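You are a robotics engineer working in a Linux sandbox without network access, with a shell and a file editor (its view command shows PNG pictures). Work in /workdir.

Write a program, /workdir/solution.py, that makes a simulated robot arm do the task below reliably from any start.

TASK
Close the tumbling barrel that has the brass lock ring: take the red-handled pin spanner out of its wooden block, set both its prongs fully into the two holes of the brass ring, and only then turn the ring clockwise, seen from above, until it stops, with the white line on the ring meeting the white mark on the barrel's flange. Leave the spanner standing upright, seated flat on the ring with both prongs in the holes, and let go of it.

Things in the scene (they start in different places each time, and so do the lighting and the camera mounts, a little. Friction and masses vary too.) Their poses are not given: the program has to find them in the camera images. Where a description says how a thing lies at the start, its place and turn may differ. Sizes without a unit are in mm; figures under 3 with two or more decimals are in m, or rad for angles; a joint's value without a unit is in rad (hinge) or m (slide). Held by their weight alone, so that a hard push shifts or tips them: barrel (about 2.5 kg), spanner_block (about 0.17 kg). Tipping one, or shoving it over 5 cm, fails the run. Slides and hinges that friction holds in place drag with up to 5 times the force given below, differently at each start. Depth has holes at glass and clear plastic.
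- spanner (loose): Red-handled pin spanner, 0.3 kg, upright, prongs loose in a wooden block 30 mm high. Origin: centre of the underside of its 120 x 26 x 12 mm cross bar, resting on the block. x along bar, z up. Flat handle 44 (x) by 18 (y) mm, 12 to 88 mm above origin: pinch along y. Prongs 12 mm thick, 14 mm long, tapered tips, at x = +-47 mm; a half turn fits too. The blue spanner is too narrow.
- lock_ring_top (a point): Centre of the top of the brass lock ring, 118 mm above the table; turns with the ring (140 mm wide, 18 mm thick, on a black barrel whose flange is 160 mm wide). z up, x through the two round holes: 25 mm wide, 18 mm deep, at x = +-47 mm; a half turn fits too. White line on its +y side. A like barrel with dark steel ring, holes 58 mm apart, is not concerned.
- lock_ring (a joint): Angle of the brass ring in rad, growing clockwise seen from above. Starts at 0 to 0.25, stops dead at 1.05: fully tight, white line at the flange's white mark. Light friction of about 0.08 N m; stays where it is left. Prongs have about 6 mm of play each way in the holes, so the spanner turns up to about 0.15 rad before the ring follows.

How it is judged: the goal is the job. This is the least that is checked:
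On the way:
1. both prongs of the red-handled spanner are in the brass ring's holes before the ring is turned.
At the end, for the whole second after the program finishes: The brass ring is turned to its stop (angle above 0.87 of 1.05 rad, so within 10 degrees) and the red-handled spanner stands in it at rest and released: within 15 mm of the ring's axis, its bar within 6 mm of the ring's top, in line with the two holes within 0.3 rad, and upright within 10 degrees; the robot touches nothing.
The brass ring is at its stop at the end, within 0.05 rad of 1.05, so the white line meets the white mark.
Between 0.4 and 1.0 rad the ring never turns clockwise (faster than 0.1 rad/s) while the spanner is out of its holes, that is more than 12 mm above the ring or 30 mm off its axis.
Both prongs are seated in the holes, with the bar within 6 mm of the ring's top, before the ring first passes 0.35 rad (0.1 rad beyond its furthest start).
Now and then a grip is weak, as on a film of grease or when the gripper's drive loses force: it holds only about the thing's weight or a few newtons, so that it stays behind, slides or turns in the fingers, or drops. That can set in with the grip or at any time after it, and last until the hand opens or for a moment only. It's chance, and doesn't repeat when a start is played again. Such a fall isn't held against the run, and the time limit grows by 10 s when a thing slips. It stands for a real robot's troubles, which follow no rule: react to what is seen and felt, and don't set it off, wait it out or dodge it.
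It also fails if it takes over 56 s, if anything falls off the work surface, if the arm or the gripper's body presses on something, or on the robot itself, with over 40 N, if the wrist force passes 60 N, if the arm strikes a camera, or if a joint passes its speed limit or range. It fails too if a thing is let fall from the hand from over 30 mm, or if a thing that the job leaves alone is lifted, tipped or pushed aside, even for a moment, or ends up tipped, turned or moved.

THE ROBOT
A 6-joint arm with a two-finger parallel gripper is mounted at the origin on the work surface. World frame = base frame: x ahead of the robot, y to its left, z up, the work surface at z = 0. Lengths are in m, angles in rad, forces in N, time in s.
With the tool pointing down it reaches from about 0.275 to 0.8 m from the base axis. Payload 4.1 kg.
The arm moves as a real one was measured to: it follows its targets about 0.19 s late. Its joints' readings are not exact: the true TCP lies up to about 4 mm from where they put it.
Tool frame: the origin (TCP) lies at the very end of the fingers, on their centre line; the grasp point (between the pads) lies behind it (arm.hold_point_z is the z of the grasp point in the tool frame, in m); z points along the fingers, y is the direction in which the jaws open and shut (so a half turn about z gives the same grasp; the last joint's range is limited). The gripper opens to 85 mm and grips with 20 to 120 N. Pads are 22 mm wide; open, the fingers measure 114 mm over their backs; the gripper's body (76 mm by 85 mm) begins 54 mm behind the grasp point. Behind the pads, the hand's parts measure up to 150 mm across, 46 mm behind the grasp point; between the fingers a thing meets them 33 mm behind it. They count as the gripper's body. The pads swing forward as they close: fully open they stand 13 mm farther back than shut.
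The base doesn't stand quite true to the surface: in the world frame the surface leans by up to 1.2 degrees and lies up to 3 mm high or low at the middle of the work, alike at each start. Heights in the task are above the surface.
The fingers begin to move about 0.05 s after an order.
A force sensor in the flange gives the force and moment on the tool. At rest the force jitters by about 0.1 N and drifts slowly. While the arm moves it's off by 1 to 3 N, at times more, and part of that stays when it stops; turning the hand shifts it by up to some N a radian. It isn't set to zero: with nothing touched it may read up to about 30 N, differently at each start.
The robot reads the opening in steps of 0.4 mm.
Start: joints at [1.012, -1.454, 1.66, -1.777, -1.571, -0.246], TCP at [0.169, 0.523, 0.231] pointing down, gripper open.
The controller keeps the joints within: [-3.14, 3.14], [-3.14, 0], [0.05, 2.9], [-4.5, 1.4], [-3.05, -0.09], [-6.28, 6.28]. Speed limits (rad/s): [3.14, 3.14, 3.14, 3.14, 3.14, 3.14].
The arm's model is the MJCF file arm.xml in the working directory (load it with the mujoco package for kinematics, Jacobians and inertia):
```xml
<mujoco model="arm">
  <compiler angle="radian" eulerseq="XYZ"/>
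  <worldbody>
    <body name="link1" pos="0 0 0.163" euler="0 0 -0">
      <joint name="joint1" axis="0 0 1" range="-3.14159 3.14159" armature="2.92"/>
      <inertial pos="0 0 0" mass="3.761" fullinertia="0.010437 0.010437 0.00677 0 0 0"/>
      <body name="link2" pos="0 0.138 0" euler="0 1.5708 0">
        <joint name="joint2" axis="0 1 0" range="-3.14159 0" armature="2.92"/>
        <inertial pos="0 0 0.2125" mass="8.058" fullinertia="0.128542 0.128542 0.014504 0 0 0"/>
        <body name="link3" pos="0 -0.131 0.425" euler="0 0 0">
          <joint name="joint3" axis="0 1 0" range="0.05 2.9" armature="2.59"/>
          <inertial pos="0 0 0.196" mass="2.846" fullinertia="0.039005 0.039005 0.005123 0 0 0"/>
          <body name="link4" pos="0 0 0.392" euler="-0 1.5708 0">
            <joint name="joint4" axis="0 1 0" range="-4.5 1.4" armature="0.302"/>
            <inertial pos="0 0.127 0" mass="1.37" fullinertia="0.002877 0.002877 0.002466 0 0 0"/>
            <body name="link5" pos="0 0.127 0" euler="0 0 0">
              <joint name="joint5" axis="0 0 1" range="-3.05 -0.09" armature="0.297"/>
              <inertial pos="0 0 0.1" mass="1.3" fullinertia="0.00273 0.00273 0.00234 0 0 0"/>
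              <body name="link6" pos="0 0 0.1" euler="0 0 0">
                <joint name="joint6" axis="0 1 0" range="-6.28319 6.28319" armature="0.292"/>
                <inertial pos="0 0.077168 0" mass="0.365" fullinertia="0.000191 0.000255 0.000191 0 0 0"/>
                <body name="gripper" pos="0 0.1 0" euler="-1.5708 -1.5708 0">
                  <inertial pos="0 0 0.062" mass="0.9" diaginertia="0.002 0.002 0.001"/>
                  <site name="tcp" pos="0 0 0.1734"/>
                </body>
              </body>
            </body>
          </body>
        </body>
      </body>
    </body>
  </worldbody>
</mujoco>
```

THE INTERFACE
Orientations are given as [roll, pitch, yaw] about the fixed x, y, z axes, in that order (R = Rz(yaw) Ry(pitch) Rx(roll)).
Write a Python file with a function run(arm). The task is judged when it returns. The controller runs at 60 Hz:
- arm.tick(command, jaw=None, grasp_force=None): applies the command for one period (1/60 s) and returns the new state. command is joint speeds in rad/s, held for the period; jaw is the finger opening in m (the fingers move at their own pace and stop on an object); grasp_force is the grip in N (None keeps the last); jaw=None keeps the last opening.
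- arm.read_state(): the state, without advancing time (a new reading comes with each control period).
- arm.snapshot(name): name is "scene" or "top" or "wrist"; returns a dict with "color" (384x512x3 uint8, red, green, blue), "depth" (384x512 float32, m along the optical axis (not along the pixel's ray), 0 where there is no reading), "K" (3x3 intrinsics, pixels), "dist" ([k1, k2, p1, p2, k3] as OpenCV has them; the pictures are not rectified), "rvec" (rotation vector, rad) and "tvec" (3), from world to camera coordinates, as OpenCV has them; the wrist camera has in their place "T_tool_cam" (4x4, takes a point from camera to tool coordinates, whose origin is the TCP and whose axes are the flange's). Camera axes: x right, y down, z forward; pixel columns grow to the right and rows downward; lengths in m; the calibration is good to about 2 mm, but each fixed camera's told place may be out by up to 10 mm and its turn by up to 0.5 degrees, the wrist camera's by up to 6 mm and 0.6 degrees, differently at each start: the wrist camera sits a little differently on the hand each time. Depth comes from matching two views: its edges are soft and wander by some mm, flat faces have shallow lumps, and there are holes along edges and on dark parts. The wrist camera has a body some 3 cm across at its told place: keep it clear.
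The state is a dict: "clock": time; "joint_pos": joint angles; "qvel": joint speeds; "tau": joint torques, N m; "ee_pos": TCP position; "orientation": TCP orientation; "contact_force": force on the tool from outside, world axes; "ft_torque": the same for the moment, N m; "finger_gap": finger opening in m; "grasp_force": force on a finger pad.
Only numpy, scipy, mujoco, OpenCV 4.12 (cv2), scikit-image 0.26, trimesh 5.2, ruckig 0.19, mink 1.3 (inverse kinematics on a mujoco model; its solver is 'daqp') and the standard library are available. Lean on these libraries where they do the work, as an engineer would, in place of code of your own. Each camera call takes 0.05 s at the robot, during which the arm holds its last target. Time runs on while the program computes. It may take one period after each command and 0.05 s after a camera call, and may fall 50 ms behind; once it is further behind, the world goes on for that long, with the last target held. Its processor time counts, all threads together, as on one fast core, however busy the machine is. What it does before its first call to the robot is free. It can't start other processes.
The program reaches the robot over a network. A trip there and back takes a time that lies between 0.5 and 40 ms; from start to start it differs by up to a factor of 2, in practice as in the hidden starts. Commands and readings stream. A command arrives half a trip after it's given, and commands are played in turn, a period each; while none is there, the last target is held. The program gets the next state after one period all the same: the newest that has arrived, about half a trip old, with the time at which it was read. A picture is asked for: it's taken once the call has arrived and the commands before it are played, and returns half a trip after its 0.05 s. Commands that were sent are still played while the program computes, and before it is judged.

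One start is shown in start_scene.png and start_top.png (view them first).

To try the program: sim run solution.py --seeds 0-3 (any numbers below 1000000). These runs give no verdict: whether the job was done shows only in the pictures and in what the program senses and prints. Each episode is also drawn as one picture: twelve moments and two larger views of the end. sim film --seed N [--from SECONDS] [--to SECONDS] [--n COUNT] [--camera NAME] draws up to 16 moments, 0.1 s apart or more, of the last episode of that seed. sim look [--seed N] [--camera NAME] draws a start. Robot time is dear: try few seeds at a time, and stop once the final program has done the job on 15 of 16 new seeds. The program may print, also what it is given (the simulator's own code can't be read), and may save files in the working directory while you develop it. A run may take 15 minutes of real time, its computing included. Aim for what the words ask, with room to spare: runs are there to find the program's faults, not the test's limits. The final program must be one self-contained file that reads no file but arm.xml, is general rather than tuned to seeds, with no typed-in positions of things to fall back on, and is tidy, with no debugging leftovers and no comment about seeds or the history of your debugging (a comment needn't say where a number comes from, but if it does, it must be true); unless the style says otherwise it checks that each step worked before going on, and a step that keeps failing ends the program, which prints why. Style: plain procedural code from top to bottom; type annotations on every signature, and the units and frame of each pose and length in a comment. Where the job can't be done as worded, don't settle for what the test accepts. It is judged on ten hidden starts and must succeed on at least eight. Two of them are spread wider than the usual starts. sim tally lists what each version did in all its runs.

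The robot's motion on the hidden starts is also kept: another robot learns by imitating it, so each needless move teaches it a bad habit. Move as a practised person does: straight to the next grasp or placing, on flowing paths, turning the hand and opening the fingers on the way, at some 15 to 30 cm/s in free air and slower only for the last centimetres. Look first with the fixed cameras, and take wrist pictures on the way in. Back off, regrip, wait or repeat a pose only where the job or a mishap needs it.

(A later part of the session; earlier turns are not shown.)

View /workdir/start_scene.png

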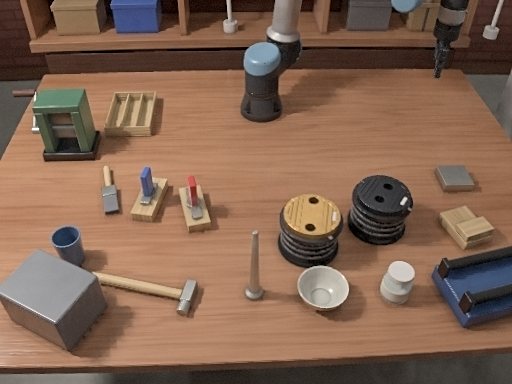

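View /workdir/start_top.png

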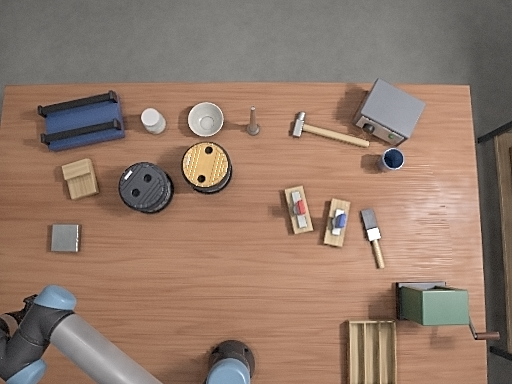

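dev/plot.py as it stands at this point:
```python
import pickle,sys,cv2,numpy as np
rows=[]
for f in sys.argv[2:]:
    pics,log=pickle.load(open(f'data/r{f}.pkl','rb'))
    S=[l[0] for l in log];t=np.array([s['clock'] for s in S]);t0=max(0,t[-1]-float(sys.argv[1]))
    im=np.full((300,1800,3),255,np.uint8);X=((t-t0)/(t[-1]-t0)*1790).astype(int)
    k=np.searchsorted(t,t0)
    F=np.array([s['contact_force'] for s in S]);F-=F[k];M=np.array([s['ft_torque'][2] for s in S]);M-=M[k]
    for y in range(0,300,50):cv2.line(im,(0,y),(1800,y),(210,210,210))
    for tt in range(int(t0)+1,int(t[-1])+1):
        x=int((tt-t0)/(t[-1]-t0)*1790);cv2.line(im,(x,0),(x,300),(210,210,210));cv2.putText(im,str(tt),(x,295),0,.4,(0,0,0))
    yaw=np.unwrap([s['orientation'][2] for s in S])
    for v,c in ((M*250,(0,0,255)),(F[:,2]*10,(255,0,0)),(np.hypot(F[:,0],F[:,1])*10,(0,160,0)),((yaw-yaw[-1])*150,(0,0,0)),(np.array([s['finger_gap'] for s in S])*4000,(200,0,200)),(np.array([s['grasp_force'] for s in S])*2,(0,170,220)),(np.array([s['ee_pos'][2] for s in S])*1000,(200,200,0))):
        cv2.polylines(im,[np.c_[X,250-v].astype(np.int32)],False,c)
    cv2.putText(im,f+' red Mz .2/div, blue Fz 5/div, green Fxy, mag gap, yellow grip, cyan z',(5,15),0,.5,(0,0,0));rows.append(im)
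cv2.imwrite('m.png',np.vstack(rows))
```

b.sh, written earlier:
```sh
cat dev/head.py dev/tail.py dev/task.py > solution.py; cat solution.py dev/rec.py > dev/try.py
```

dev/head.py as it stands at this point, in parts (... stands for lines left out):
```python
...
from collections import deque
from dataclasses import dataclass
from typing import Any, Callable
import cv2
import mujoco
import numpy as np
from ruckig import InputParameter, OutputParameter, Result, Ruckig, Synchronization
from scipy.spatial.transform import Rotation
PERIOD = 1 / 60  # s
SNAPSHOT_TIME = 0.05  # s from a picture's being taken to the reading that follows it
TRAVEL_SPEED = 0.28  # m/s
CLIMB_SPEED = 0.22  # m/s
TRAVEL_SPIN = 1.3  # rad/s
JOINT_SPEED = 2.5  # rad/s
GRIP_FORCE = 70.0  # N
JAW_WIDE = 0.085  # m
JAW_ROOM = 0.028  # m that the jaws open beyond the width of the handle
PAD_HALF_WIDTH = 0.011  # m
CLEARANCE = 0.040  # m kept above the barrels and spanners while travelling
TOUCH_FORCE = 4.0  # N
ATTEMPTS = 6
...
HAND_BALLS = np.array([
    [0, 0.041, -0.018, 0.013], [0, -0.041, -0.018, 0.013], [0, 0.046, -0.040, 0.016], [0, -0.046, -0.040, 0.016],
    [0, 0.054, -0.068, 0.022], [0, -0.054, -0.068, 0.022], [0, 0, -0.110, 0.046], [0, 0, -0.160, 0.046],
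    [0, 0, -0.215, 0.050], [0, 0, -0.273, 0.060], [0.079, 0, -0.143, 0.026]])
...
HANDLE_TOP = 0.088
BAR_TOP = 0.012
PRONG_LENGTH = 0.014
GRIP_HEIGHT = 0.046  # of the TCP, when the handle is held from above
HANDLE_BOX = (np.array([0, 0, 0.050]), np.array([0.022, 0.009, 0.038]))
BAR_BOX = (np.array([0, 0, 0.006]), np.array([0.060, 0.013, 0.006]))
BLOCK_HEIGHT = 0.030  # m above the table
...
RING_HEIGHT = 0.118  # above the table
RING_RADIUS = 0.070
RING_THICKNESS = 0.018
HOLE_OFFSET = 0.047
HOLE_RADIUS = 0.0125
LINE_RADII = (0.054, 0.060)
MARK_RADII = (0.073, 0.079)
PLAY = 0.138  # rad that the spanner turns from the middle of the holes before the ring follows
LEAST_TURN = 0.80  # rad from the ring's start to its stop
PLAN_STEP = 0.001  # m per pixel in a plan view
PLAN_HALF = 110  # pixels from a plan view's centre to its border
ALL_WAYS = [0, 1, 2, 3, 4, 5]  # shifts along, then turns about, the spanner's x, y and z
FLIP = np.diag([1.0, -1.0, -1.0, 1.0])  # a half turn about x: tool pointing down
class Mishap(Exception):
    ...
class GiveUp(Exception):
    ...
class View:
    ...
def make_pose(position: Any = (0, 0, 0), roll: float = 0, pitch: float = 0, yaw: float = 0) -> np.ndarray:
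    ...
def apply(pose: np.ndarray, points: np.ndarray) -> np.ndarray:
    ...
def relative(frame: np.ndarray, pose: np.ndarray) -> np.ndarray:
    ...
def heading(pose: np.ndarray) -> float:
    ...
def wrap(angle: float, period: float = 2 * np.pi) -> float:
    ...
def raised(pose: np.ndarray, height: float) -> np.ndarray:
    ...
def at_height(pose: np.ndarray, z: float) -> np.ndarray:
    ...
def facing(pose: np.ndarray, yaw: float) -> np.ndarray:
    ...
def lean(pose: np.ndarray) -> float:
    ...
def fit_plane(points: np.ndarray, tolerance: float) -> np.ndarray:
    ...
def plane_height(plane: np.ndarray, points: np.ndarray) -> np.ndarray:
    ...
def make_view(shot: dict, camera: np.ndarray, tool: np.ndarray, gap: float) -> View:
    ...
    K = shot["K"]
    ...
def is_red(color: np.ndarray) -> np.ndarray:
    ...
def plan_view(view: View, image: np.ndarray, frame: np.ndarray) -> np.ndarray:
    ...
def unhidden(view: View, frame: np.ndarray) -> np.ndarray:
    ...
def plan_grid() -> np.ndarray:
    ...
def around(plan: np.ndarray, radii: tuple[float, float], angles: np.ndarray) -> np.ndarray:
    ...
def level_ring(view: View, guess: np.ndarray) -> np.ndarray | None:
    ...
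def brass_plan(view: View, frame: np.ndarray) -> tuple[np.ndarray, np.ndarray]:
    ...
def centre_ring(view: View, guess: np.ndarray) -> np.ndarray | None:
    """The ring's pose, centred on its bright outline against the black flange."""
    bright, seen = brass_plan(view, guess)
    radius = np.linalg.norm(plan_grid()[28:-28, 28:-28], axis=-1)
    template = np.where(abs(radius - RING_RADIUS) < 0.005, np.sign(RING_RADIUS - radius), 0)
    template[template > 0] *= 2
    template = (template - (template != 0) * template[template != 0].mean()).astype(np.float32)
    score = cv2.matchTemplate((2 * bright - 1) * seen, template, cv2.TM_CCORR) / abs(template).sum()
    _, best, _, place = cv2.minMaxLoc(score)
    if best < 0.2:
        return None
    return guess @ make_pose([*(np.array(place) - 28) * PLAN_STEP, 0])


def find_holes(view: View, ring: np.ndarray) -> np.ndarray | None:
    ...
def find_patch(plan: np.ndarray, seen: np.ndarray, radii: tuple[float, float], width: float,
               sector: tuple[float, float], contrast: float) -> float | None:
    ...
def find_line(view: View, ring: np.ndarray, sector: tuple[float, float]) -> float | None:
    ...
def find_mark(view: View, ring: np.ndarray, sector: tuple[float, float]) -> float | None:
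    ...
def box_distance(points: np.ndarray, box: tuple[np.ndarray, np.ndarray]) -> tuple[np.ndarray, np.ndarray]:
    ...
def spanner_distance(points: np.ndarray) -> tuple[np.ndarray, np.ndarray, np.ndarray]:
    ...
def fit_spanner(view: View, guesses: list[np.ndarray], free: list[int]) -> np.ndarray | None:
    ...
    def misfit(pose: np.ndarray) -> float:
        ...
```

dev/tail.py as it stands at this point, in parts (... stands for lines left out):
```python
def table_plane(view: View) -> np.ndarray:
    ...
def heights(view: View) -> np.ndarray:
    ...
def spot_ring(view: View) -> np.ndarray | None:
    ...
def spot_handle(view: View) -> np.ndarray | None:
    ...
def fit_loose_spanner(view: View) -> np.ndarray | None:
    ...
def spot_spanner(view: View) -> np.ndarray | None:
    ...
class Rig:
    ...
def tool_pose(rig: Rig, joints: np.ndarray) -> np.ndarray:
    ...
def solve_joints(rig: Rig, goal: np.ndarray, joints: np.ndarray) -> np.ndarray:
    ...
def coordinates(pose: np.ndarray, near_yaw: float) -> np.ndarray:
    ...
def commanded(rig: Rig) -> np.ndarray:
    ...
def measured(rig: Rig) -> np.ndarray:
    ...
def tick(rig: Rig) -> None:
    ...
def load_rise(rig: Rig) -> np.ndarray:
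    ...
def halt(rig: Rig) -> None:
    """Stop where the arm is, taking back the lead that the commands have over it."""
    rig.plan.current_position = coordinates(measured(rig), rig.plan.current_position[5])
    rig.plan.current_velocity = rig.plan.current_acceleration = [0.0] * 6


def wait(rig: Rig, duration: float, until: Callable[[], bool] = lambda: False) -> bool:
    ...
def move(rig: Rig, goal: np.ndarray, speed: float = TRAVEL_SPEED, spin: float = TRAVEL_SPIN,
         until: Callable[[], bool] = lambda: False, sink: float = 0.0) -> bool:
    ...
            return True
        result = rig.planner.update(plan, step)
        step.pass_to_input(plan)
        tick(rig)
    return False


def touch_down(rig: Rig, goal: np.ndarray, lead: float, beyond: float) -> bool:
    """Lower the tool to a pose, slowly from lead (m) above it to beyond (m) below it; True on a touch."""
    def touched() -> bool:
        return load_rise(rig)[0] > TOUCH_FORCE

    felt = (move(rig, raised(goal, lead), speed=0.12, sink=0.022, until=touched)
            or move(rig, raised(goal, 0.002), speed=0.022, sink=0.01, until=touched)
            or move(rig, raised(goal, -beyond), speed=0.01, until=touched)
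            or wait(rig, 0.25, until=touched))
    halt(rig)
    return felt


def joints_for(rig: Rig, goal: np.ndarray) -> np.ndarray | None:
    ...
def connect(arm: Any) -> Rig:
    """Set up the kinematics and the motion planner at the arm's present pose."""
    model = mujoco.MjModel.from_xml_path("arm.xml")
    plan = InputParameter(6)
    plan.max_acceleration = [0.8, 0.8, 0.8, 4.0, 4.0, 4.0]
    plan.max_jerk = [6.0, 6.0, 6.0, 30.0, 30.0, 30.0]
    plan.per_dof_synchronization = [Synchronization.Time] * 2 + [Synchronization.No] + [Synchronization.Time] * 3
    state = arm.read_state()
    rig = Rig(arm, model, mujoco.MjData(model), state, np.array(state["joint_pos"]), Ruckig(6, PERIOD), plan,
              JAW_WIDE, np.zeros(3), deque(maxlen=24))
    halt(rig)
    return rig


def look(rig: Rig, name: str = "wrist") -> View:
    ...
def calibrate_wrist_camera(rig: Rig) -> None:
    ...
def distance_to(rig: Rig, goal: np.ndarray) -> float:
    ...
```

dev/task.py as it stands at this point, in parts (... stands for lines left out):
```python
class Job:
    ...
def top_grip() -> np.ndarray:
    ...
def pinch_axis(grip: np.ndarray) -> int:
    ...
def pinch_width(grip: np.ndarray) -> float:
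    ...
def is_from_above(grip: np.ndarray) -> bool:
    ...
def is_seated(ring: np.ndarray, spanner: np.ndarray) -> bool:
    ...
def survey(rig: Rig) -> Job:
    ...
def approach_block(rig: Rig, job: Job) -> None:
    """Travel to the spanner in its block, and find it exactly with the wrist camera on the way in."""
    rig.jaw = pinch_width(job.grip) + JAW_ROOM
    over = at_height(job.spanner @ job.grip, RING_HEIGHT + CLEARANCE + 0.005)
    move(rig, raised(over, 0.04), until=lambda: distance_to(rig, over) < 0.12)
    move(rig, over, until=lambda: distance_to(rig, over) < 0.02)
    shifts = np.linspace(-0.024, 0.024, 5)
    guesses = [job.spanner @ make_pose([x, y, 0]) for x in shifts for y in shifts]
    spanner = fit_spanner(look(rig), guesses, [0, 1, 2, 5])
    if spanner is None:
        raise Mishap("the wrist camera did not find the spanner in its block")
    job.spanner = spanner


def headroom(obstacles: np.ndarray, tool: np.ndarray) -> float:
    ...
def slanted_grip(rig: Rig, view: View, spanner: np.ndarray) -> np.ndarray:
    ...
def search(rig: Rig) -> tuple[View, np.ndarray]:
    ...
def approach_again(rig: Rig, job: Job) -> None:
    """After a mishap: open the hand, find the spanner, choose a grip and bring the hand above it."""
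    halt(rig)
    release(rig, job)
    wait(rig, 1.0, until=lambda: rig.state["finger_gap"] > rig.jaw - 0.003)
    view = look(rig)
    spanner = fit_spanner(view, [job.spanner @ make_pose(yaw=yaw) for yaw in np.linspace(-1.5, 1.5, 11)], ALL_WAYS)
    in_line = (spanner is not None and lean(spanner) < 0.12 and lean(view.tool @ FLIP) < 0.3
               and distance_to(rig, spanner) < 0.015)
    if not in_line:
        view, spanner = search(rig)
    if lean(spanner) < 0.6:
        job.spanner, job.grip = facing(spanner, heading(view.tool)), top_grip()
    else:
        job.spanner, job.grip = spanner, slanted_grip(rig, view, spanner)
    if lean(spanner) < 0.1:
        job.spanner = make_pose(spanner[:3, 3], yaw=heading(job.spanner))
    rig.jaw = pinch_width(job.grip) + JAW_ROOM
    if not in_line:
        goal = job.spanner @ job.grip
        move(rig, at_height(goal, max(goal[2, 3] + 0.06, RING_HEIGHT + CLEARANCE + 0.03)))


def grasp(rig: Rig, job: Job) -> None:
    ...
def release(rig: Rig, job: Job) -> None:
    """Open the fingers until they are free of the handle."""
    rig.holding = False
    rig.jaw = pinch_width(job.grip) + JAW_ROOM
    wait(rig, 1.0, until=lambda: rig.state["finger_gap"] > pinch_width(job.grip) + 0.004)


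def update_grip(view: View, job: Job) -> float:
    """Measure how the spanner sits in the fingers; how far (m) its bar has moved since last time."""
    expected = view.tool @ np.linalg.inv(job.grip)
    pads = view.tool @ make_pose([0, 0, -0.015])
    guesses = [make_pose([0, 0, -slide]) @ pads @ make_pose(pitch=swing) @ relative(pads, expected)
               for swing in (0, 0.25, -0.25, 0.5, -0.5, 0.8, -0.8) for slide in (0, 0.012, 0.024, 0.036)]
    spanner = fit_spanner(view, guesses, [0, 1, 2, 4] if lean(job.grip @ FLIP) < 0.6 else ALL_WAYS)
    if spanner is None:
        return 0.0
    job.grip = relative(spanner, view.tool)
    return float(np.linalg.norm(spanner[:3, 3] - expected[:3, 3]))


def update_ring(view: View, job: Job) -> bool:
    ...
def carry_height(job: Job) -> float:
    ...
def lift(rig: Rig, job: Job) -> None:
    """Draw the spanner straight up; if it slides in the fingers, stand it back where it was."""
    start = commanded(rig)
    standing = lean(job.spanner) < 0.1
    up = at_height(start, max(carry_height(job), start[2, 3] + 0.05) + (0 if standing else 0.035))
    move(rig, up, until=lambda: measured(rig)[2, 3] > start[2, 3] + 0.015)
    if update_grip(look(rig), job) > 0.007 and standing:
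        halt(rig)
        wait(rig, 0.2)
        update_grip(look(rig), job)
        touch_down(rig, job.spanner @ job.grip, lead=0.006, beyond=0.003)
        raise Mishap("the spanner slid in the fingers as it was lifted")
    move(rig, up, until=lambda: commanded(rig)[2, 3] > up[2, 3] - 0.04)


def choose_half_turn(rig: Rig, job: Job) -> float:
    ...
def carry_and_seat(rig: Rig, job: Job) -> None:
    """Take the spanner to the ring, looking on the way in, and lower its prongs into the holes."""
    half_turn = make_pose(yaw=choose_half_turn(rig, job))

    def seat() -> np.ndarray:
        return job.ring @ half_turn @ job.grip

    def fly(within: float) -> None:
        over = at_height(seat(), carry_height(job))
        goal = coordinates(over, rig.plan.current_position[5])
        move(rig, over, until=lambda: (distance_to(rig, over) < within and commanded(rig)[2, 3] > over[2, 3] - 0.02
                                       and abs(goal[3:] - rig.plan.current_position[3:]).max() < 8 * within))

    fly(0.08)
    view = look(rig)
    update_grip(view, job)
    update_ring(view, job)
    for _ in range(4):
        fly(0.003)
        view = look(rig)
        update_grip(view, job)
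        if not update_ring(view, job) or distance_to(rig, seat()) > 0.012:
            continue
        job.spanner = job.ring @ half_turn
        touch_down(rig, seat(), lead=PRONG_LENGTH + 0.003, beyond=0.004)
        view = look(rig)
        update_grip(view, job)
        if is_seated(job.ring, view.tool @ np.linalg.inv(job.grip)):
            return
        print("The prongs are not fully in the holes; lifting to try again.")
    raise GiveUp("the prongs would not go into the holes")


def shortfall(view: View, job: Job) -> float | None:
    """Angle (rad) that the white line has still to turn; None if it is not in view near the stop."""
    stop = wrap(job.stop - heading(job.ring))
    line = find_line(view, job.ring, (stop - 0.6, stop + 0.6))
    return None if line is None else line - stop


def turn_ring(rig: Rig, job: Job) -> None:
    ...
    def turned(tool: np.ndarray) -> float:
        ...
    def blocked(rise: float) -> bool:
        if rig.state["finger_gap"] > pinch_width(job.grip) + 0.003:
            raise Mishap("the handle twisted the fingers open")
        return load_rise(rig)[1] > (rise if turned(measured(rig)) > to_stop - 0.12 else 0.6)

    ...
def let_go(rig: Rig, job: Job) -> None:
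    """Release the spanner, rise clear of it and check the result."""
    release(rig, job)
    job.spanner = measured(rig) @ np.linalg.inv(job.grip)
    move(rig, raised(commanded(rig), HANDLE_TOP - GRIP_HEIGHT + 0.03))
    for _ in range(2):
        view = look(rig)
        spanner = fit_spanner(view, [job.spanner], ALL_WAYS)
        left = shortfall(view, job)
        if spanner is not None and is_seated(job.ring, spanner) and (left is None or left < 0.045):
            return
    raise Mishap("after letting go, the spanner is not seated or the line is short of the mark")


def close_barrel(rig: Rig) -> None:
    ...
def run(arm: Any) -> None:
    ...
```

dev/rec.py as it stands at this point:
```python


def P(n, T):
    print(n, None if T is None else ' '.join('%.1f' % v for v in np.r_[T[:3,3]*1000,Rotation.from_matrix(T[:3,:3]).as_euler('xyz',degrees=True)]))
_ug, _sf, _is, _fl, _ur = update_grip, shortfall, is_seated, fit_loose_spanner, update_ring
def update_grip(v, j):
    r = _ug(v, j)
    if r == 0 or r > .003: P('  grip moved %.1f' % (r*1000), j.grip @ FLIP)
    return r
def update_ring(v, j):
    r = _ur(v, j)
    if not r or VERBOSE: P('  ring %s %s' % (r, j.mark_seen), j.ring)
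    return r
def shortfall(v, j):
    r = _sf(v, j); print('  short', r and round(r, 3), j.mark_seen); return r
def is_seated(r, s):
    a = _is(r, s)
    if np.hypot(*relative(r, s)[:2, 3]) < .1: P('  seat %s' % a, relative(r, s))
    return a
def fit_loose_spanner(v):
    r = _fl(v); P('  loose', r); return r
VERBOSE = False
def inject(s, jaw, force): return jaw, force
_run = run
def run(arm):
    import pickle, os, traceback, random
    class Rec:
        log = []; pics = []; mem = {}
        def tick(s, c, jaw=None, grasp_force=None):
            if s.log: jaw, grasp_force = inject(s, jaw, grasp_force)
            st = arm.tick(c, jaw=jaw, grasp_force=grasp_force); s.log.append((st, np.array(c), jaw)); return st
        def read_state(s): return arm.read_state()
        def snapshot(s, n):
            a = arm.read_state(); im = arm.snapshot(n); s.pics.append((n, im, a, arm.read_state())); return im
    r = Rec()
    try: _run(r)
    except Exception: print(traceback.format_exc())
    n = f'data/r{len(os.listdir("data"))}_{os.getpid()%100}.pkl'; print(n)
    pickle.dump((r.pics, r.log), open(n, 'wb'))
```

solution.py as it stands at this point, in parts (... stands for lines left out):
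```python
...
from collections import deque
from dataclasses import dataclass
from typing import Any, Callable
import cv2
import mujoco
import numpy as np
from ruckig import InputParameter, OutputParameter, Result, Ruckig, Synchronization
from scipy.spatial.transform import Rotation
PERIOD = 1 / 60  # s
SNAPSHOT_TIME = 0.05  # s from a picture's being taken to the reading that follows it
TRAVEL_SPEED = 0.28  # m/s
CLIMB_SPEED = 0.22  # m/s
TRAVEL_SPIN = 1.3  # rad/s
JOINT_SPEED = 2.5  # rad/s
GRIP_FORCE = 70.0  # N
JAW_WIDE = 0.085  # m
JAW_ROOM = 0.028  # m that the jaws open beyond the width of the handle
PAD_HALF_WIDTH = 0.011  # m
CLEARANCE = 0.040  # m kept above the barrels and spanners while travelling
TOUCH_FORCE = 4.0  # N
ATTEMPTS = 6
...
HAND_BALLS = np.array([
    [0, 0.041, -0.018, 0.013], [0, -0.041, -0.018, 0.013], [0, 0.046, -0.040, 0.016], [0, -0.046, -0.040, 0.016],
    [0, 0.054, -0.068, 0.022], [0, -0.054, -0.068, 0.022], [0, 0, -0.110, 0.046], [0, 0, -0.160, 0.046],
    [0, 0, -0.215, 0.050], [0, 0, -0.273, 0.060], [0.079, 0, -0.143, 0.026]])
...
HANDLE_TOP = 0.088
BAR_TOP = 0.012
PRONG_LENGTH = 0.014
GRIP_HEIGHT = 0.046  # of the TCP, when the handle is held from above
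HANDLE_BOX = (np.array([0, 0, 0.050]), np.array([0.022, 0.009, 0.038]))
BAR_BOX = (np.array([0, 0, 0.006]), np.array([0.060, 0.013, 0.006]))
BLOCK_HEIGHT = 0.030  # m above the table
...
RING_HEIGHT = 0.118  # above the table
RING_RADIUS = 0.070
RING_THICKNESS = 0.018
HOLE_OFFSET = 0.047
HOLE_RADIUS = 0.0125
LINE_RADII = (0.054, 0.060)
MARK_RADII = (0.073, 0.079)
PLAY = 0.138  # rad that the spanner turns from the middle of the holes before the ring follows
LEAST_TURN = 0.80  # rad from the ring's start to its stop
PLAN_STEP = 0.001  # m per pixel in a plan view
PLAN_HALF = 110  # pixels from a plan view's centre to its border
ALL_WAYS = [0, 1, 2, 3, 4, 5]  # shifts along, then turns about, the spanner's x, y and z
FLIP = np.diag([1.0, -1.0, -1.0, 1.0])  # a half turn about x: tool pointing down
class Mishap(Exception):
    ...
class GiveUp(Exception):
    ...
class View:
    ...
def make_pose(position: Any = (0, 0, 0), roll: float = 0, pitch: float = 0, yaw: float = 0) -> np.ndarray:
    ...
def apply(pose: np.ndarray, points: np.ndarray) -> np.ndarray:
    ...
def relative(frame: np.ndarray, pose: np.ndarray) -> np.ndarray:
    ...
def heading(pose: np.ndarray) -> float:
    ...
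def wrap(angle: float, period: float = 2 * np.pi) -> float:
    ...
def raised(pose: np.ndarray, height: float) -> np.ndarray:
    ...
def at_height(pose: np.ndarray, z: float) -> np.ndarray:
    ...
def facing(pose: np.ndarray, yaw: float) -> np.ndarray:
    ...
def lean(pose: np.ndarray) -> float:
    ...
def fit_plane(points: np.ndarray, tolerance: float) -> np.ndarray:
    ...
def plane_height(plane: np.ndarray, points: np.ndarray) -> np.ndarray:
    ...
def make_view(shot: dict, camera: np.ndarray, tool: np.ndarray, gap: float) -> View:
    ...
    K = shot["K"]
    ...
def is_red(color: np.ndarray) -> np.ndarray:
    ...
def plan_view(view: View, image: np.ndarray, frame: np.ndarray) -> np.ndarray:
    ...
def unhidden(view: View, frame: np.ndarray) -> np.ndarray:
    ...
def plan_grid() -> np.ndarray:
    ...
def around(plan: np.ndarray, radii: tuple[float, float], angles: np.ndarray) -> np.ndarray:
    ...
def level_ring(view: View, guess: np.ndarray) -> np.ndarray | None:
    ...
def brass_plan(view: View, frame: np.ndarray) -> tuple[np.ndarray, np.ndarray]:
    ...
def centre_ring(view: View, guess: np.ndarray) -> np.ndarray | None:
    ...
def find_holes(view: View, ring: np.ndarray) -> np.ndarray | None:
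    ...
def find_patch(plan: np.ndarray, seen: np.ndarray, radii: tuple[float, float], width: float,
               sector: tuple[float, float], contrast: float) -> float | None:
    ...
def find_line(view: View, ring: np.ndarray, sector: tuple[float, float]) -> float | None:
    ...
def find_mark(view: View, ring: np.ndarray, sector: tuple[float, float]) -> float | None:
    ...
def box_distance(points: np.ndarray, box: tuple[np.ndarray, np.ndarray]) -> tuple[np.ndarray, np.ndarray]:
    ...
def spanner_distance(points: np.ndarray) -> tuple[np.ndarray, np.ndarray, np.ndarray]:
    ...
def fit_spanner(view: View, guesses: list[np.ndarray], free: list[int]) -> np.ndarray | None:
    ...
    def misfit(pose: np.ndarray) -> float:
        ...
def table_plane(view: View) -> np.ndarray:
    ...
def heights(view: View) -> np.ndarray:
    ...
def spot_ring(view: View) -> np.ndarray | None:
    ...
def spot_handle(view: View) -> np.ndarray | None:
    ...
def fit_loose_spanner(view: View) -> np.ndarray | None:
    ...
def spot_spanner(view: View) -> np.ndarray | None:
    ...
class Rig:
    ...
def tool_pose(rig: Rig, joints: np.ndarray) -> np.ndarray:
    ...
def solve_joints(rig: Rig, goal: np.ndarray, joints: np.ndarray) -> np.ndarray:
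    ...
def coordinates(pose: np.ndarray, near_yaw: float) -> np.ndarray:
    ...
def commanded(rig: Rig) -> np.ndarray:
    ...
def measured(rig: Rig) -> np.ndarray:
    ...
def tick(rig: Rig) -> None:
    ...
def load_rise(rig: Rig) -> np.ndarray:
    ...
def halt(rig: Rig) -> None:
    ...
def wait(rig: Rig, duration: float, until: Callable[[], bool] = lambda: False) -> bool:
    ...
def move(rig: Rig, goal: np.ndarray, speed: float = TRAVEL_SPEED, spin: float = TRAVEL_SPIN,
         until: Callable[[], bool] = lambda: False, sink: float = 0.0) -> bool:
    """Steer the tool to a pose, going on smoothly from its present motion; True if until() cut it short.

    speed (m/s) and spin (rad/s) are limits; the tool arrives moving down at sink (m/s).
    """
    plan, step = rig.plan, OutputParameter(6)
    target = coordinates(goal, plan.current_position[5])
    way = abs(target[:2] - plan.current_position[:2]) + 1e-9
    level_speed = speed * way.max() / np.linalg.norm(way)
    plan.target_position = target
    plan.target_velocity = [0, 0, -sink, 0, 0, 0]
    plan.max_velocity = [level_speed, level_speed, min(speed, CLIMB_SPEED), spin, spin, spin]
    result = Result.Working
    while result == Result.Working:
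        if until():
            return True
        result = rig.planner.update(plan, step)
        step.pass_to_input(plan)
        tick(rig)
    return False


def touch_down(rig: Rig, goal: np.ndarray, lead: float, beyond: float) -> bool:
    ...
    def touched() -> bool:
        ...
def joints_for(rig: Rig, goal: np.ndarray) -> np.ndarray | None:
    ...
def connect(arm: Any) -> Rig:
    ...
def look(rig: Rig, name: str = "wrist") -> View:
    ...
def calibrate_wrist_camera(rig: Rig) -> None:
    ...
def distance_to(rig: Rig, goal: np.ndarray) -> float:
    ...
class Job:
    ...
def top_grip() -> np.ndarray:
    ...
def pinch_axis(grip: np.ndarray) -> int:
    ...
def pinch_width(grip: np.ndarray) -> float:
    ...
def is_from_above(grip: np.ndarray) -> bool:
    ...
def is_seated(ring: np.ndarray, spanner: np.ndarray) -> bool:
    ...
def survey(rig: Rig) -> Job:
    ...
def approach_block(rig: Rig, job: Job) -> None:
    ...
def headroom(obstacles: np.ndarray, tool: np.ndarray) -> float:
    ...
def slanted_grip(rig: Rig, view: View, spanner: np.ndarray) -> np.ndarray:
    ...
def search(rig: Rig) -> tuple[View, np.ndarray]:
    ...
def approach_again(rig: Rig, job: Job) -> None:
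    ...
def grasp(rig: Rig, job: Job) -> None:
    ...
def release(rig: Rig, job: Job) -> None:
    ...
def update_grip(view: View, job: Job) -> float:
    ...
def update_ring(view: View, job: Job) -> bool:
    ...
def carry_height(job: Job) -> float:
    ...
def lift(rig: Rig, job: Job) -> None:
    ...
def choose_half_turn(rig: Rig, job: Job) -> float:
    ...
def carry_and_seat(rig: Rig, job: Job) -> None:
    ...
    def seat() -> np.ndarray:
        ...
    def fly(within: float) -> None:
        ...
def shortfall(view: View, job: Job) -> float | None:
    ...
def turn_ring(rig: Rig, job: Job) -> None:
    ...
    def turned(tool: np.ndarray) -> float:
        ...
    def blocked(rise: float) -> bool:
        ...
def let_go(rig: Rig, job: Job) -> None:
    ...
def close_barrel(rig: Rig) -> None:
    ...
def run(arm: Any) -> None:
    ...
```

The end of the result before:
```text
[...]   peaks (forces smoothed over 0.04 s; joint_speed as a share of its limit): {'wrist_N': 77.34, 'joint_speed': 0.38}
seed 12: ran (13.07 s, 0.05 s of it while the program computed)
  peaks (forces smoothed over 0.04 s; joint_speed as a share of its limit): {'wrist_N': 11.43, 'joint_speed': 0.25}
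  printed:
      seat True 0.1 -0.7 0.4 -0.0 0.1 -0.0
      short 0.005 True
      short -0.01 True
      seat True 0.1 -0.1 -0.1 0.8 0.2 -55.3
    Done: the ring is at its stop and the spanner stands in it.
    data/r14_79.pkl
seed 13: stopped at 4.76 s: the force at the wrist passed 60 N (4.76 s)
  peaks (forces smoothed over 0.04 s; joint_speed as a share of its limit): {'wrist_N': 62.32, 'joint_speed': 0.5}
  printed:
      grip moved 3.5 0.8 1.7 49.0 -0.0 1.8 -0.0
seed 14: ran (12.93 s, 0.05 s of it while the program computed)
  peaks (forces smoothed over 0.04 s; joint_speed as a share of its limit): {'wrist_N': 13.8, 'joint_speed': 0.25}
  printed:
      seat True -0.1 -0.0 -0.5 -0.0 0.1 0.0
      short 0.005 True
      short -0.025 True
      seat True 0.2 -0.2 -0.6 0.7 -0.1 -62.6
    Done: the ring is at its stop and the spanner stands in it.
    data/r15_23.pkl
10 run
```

```bash
cd /workdir; cat > dev/mock.py <<'E'
exec(open('solution.py').read())
class A:
    q=np.array([1.012,-1.454,1.66,-1.777,-1.571,-0.246]);mx=0
    def read_state(s):return dict(joint_pos=s.q.copy(),contact_force=np.zeros(3),ft_torque=np.zeros(3),finger_gap=.05,clock=0)
    def tick(s,c,jaw=None,grasp_force=None):s.q=s.q+c/60;s.mx=max(s.mx,abs(c).max());return s.read_state()
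if __name__=='__main__':
  for h in np.linspace(.02,.06,5):
    a=A();rig=connect(a);up=raised(commanded(rig),.13);z=commanded(rig)[2,3]
    move(rig,up,until=lambda:commanded(rig)[2,3]>z+h);move(rig,up);print(a.mx,commanded(rig)[:3,3])
E
python dev/mock.py; sed -i 's/^    result = Result.Working$/    rig.planner.reset()\n    result = Result.Working/' dev/tail.py; sh dev/b.sh; python dev/mock.py
```

```text
2.5 [0. 0. 0.]
2.5 [0. 0. 0.]
2.5 [0. 0. 0.]
2.5 [0. 0. 0.]
2.5 [0. 0. 0.]
0.5582073197865967 [0.16916359 0.52318797 0.36154047]
0.5703133954556439 [0.16916359 0.52318797 0.36154047]
0.5703133954556039 [0.16916359 0.52318797 0.36154047]
0.5703133954556705 [0.16916359 0.52318797 0.36154047]
0.5703133954556439 [0.16916359 0.52318797 0.36154047]
```

```bash
cd /workdir; sim run dev/try.py --seeds 5,6,7,9,11,13 | grep -v drawn; python dev/plot.py 6.5 12_38 13_94 15_23
```

View /workdir/m.png

```text
seed 5: ran (13.35 s, 0.05 s of it while the program computed)
  peaks (forces smoothed over 0.04 s; joint_speed as a share of its limit): {'wrist_N': 12.03, 'joint_speed': 0.25}
  printed:
      seat True 0.0 -0.4 -0.1 0.0 0.0 1.6
      short 0.0 True
      short -0.01 True
      seat True 6.1 2.0 -0.2 3.1 0.0 -76.8
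    Done: the ring is at its stop and the spanner stands in it.
    data/r17_9.pkl
seed 6: ran (14.38 s)
  peaks (forces smoothed over 0.04 s; joint_speed as a share of its limit): {'wrist_N': 13.71, 'joint_speed': 0.25}
  printed:
      seat True 0.4 -0.1 -0.4 0.0 -0.2 0.0
      short 0.0 True
      short -0.01 True
      seat True 2.3 1.5 -0.5 2.4 -0.0 -63.9
    Done: the ring is at its stop and the spanner stands in it.
    data/r19_12.pkl
seed 7: ran (13.82 s)
  peaks (forces smoothed over 0.04 s; joint_speed as a share of its limit): {'wrist_N': 18.24, 'joint_speed': 0.25}
  printed:
      seat True -0.1 0.1 0.5 -0.0 0.2 -0.0
      short -0.01 True
      short -0.025 True
      seat True -1.5 0.3 0.1 -0.7 0.5 -66.4
    Done: the ring is at its stop and the spanner stands in it.
    data/r18_15.pkl
seed 9: ran (13.16 s, 0.06 s of it while the program computed)
  peaks (forces smoothed over 0.04 s; joint_speed as a share of its limit): {'wrist_N': 10.05, 'joint_speed': 0.25}
  printed:
      grip moved 4.5 5.2 0.8 46.8 -0.0 1.1 0.0
      seat True -0.2 -0.3 -0.3 0.0 0.1 -0.0
      short 0.03 True
      short 0.025 True
      seat True -2.1 -1.5 -0.1 0.4 -0.3 -51.6
    Done: the ring is at its stop and the spanner stands in it.
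    data/r16_14.pkl
seed 11: ran (13.87 s)
  peaks (forces smoothed over 0.04 s; joint_speed as a share of its limit): {'wrist_N': 22.09, 'joint_speed': 0.31}
  printed:
      seat True -0.3 -1.1 1.0 -0.0 0.2 -0.0
      short -0.025 True
      short -0.03 True
      seat True -2.5 -0.2 0.3 0.7 1.1 -58.7
    Done: the ring is at its stop and the spanner stands in it.
    data/r20_64.pkl
seed 13: ran (15.15 s, 0.05 s of it while the program computed)
  peaks (forces smoothed over 0.04 s; joint_speed as a share of its limit): {'wrist_N': 12.53, 'joint_speed': 0.25}
  printed:
      grip moved 3.5 0.8 1.7 49.0 -0.0 1.8 -0.0
    At 5.0 s the spanner slipped out of the fingers.
      seat True 0.1 0.3 -0.7 0.0 -0.2 -0.0
      short 0.02 True
      short 0.005 True
      seat True -1.0 0.8 -0.8 1.0 -0.6 -59.3
    Done: the ring is at its stop and the spanner stands in it.
    data/r21_67.pkl
6 run
```

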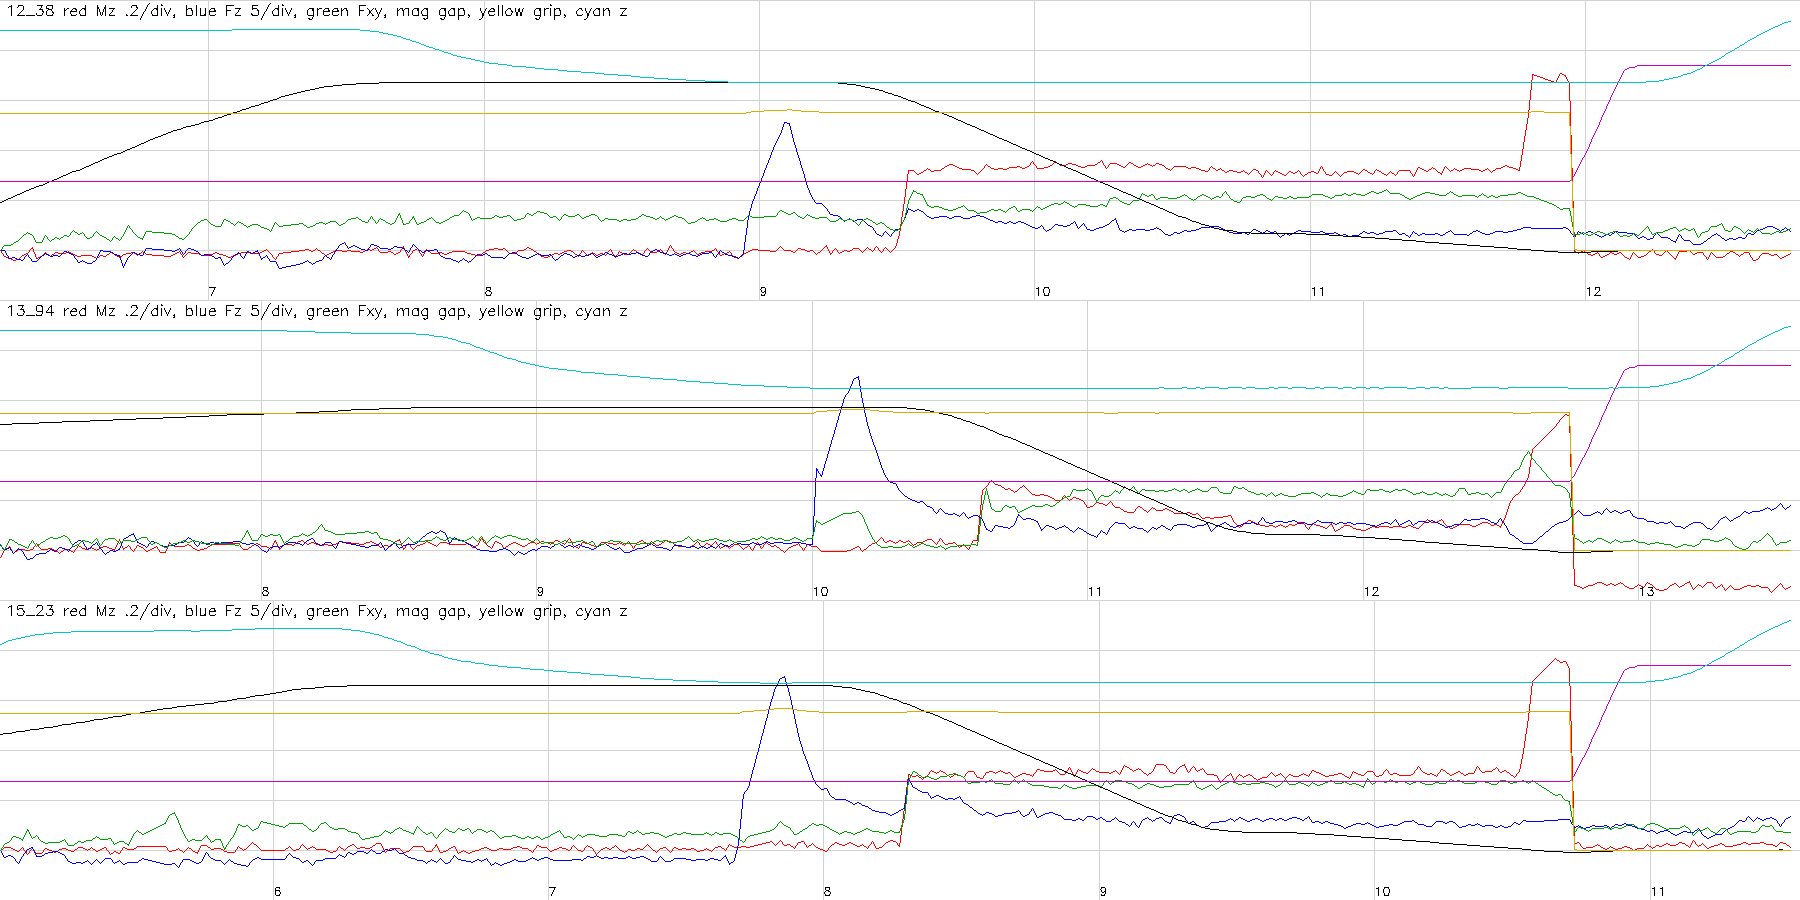

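```bash
cd /workdir; python - <<'E'
import pickle,numpy as np,cv2
pics,log=pickle.load(open('data/r21_67.pkl','rb'))
np.set_printoptions(precision=3,suppress=True)
for s,c,j in log:
    if 4.1<s['clock']<5.5 and round(s['clock']*60)%2:print(s['clock'],s['finger_gap'],round(s['grasp_force'],1),s['ee_pos'],s['contact_force'],j)
E
sim film --seed 13 --from 4.2 --to 7.2 --n 16 --camera wrist
```

```text
4.1167 0.01725 69.4 [ 0.585 -0.064  0.086] [-1.047 15.601 13.162] 0.0
4.15 0.01725 69.5 [ 0.585 -0.064  0.086] [-0.896 15.573 12.895] 0.0
4.1833 0.01725 69.4 [ 0.585 -0.064  0.086] [-0.275 15.425 11.378] 0.0
4.2167 0.01725 68.9 [ 0.585 -0.064  0.087] [ 0.826 14.942  6.959] 0.0
4.25 0.01725 68.2 [ 0.585 -0.064  0.087] [ 1.692 14.454  0.633] 0.0
4.2833 0.01725 68.3 [ 0.584 -0.064  0.087] [ 1.054 14.203 -0.697] 0.0
4.3167 0.01725 68.3 [ 0.584 -0.064  0.088] [ 1.087 14.571 -0.703] 0.0
4.35 0.01725 68.3 [ 0.584 -0.064  0.09 ] [ 1.243 14.144 -1.199] 0.0
4.3833 0.01725 68.3 [ 0.584 -0.064  0.092] [ 1.317 14.002 -1.42 ] 0.0
4.4167 0.01725 68.3 [ 0.584 -0.064  0.095] [ 1.214 13.469 -0.781] 0.0
4.45 0.01725 68.3 [ 0.584 -0.064  0.099] [ 0.861 13.507 -0.806] 0.0
4.5417 0.01725 68.3 [ 0.584 -0.064  0.113] [ 0.479 13.972  0.512] 0.0
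4.5583 0.01725 68.3 [ 0.584 -0.064  0.116] [ 1.169 13.772  1.408] 0.0
4.6417 0.01725 68.3 [ 0.585 -0.064  0.128] [ 1.072 14.408 -1.114] 0.0
4.6583 0.01725 68.3 [ 0.585 -0.064  0.13 ] [ 0.994 14.656 -1.625] 0.0
4.7417 0.01725 68.2 [ 0.584 -0.064  0.144] [ 0.606 14.209 -1.387] 0.0
4.7583 0.017625000000000002 41.0 [ 0.584 -0.064  0.147] [ 0.83  14.431 -0.62 ] 0.0
4.8417 0.017625000000000002 23.6 [ 0.585 -0.064  0.163] [ 0.555 14.318  0.692] 0.0
4.8583 0.017625000000000002 20.7 [ 0.585 -0.064  0.167] [ 0.422 14.751  0.959] 0.0
4.9417 0.01425 0.0 [ 0.585 -0.064  0.184] [ 0.855 13.528  3.314] 0.0
4.9583 0.011625 0.0 [ 0.584 -0.064  0.187] [ 1.002 13.935  3.898] 0.0
5.0417 0.000375 0.0 [ 0.583 -0.06   0.201] [ 0.41  13.181  4.068] 0.046
5.0583 0.0 0.0 [ 0.583 -0.059  0.203] [ 0.795 14.55   5.106] 0.046
5.1417 0.010875000000000001 0.0 [ 0.584 -0.059  0.204] [ 1.457 14.65   4.12 ] 0.046
5.1583 0.0135 0.0 [ 0.583 -0.059  0.203] [ 1.555 14.626  3.733] 0.046
5.2417 0.025875000000000002 0.0 [ 0.584 -0.061  0.198] [ 0.875 14.4    3.124] 0.046
5.2583 0.0285 0.0 [ 0.584 -0.061  0.197] [ 0.765 14.524  3.437] 0.046
5.3417 0.040875 0.0 [ 0.584 -0.062  0.195] [ 1.142 14.19   3.843] 0.046
5.3583 0.043500000000000004 0.0 [ 0.584 -0.062  0.194] [ 1.11  14.076  3.86 ] 0.046
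5.4417 0.046125 0.0 [ 0.584 -0.062  0.194] [ 1.017 14.545  3.455] 0.046
5.4583 0.046125 0.0 [ 0.584 -0.063  0.194] [ 0.986 14.297  3.817] 0.046
picture: /workdir/pics/part_0_13.png
```

View /workdir/pics/part_0_13.png

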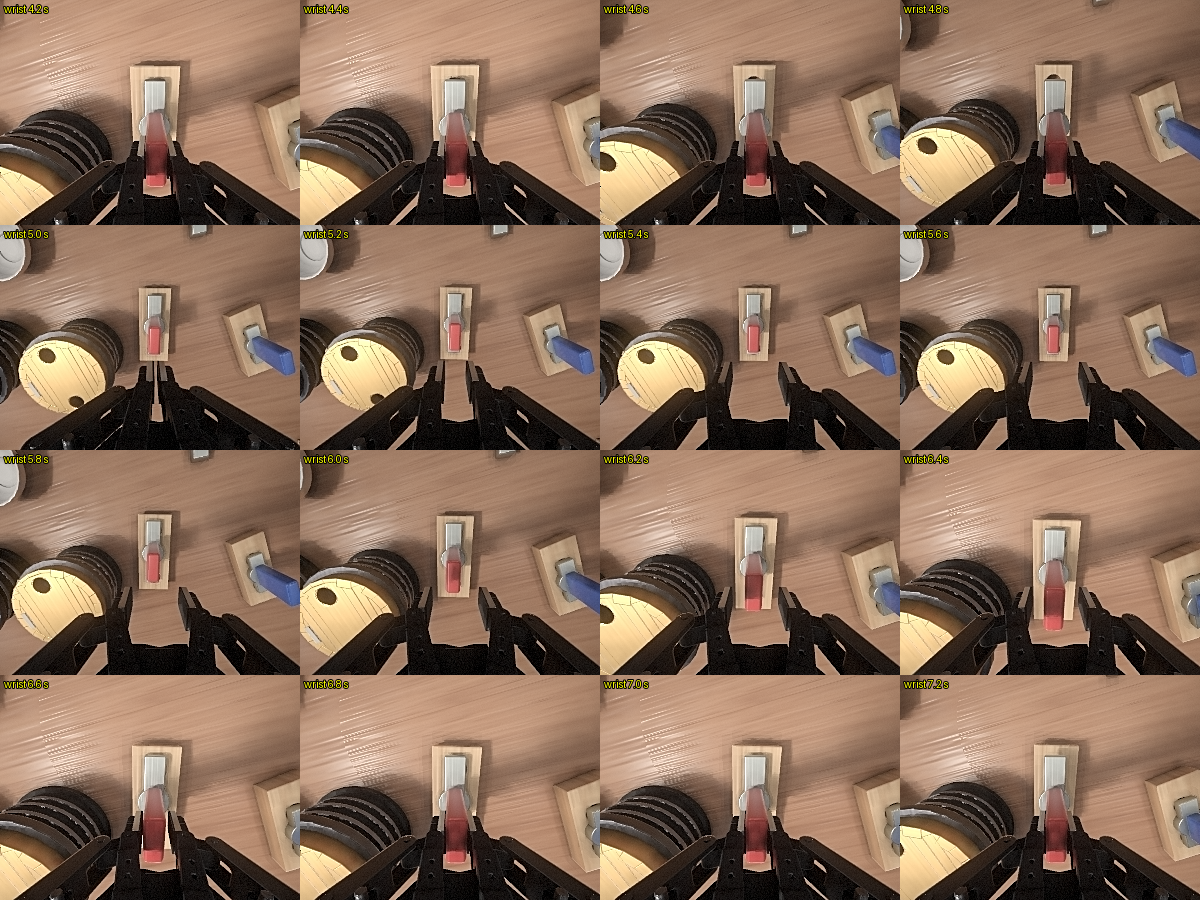

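```bash
cd /workdir; python - <<'E'
import re
def sub(f,a,b):
    s=open(f).read(); assert a in s,a; open(f,'w').write(s.replace(a,b))
sub('dev/head.py','''    _, best, _, place = cv2.minMaxLoc(score)
    if best < 0.2:
        return None
    return guess @ make_pose([*(np.array(place) - 28) * PLAN_STEP, 0])
''','''    if score.max() < 0.2:
        return None
    peak = cv2.moments(np.maximum(score - 0.85 * score.max(), 0))
    place = np.array([peak["m10"], peak["m01"]]) / peak["m00"]
    return guess @ make_pose([*(place - PLAN_SEARCH) * PLAN_STEP, 0])
''')
sub('dev/head.py','plan_grid()[28:-28, 28:-28]','plan_grid()[PLAN_SEARCH:-PLAN_SEARCH, PLAN_SEARCH:-PLAN_SEARCH]')
sub('dev/head.py',"border\n","border\nPLAN_SEARCH = 28  # pixels by which the ring may be off a plan view's centre\n")
sub('dev/tail.py','''    rig.plan.current_velocity = rig.plan.current_acceleration = [0.0] * 6
''','''    rig.plan.current_velocity = rig.plan.current_acceleration = [0.0] * 6
    tick(rig)
''')
sub('dev/tail.py','''    halt(rig)
    return rig
''','''    plan.current_position = coordinates(measured(rig), 0.0)
    return rig
''')
sub('dev/tail.py','''def touch_down(''','''def brake(rig: Rig) -> None:
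    """Come smoothly to rest."""
    place = np.array(rig.plan.current_position) + 0.22 * np.array(rig.plan.current_velocity)
    move(rig, make_pose(place[:3], *place[3:]) @ FLIP)


def touch_down(''')
sub('dev/task.py','''    halt(rig)
    release(rig, job)
    wait(rig, 1.0, until=lambda: rig.state["finger_gap"] > rig.jaw - 0.003)
''','''    rig.holding, rig.jaw = False, pinch_width(job.grip) + JAW_ROOM
    brake(rig)
    wait(rig, 1.0, until=lambda: rig.state["finger_gap"] > rig.jaw - 0.003)
''')
sub('dev/task.py','''0.003:
            raise Mishap("the handle''','''0.003:
            halt(rig)
            raise Mishap("the handle''')
sub('dev/task.py','''    stop = wrap(job.stop - heading(job.ring))
    line = find_line(view, job.ring, (stop - 0.6, stop + 0.6))
''','''    ring = centre_ring(view, job.ring)
    stop = wrap(job.stop - heading(job.ring))
    line = None if ring is None else find_line(view, ring, (stop - 0.6, stop + 0.6))
''')
sub('dev/task.py','''    if update_grip(look(rig), job) > 0.007 and standing:
        halt(rig)
        wait(rig, 0.2)
        update_grip(look(rig), job)
''','''    update_grip(look(rig), job)
    if standing and (job.grip[2, 3] > GRIP_HEIGHT + 0.008 or lean(job.grip @ FLIP) > 0.15):
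        halt(rig)
        wait(rig, 0.2)
        update_grip(look(rig), job)
''')
sub('dev/task.py','''def update_grip(view: View, job: Job) -> float:
    """Measure how the spanner sits in the fingers; how far (m) its bar has moved since last time."""''','''def update_grip(view: View, job: Job) -> bool:
    """Measure how the spanner sits in the fingers; False if it is not seen there."""''')
sub('dev/task.py','''    if spanner is None:
        return 0.0
    job.grip = relative(spanner, view.tool)
    return float(np.linalg.norm(spanner[:3, 3] - expected[:3, 3]))
''','''    if spanner is not None:
        job.grip = relative(spanner, view.tool)
    return spanner is not None
''')
sub('dev/task.py','''        update_grip(view, job)
        if is_seated(job.ring, view.tool''','''        if update_grip(view, job) and is_seated(job.ring, view.tool''')
sub('dev/rec.py','''    r = _ug(v, j)
    if r == 0 or r > .003: P('  grip moved %.1f' % (r*1000), j.grip @ FLIP)''','''    g = j.grip; r = _ug(v, j); d = np.linalg.norm(relative(g, j.grip)[:3, 3])
    if not r or d > .003: P('  grip %s moved %.1f' % (r, d*1000), j.grip @ FLIP)''')
E
sh dev/b.sh
cat > dev/p4.py <<'E'
import pickle,glob,time,sys
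exec(open('dev/mock.py').read().split('if __name__')[0])
def P(T): return None if T is None else ' '.join('%6.1f' % v for v in np.r_[T[:3,3]*1000,Rotation.from_matrix(T[:3,:3]).as_euler('xyz',degrees=True)])
class Rp(A):
    def load(s,p):s.p=p;s.k=2
    def read_state(s):
        return s.p[s.k] if hasattr(s,'p') else A.read_state(s)
    def snapshot(s,n):s.k=3;return s.p[1]
def views(f):
    pics,log=pickle.load(open(f,'rb'));a=Rp();rig=connect(a);a.load(pics[1]);calibrate_wrist_camera(rig);V=[]
    for p in pics:a.load(p);V.append(look(rig,p[0]))
    return V
if __name__=='__main__':
  H0=HANDLE_BOX[1].copy();B0=BAR_BOX[1].copy();R={}
  for f in sorted(glob.glob('data/r*_*')):
    V=views(f);job=Job(spot_ring(V[0]),None,top_grip(),0)
    o=[]
    for v in V[-5:-3]:update_ring(v,job);o.append(job.stop)
    print(f,np.round(o,3),[round(shortfall(v,job),3) for v in V[-2:]],[np.round(relative(job.ring,centre_ring(v,job.ring))[:2,3]*1000,1) for v in V[-2:]])
    for sh in (0,.0005,.001,.0015):
        HANDLE_BOX[1][:]=H0-[0,sh,0];BAR_BOX[1][:]=B0-[0,sh,0]
        g=at_height(V[-1].tool@FLIP,job.ring[2,3]);s=fit_spanner(V[-1],[g],ALL_WAYS)
        e=Rotation.from_matrix(relative(job.ring@make_pose(yaw=heading(g)-heading(job.ring)),s)[:3,:3]).as_euler('xyz',degrees=True)
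        ys=[relative(v.tool@FLIP,fit_spanner(v,[v.tool@np.linalg.inv(top_grip())],[0,1,2,4]))[1,3]*1000 for v in V[-6:-1]]
        R.setdefault(sh,[]).append(np.r_[e,np.std(ys),np.mean(ys)])
  for k in R:print(k,np.sqrt(np.mean(np.square(R[k]),0)).round(2))
E
python dev/p4.py
```

```text
data/r12_38.pkl [0.    1.373] [0.005, 0.005] [array([-1. ,  0.6]), array([-1.2,  0.4])]
data/r13_94.pkl [0.    0.608] [0.0, -0.02] [array([ 0. , -1.1]), array([ 0.3, -0.9])]
data/r14_79.pkl [0.    0.649] [0.01, 0.0] [array([-0.2, -0.7]), array([-0. , -0.5])]
data/r15_23.pkl [0.    1.462] [0.01, -0.015] [array([ 0.3, -0.4]), array([ 0.7, -0.5])]
data/r16_14.pkl [0.    1.369] [0.0, -0.015] [array([-1.7, -1.9]), array([-1.9, -2.4])]
data/r17_9.pkl [0.    0.758] [-0.005, -0.02] [array([0.4, 0.9]), array([0.4, 1. ])]
data/r18_15.pkl [0.71  0.715] [0.0, -0.015] [array([ 0.4, -0.7]), array([ 0.2, -0.5])]
data/r19_12.pkl [0.    0.877] [0.005, 0.0] [array([0.8, 0.1]), array([1.1, 0.3])]
data/r20_64.pkl [0.468 0.463] [0.005, 0.0] [array([-2.1, -2.7]), array([-2.6, -2.7])]
data/r21_67.pkl [0.749 0.739] [-0.005, -0.01] [array([-1.6,  0. ]), array([-1.5, -0.3])]
0 [1.49 0.46 3.25 0.59 0.7 ]
0.0005 [1.28 0.47 2.87 0.27 0.35]
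0.001 [1.2  0.46 2.66 0.13 0.23]
0.0015 [1.19 0.46 2.65 0.09 0.2 ]
```

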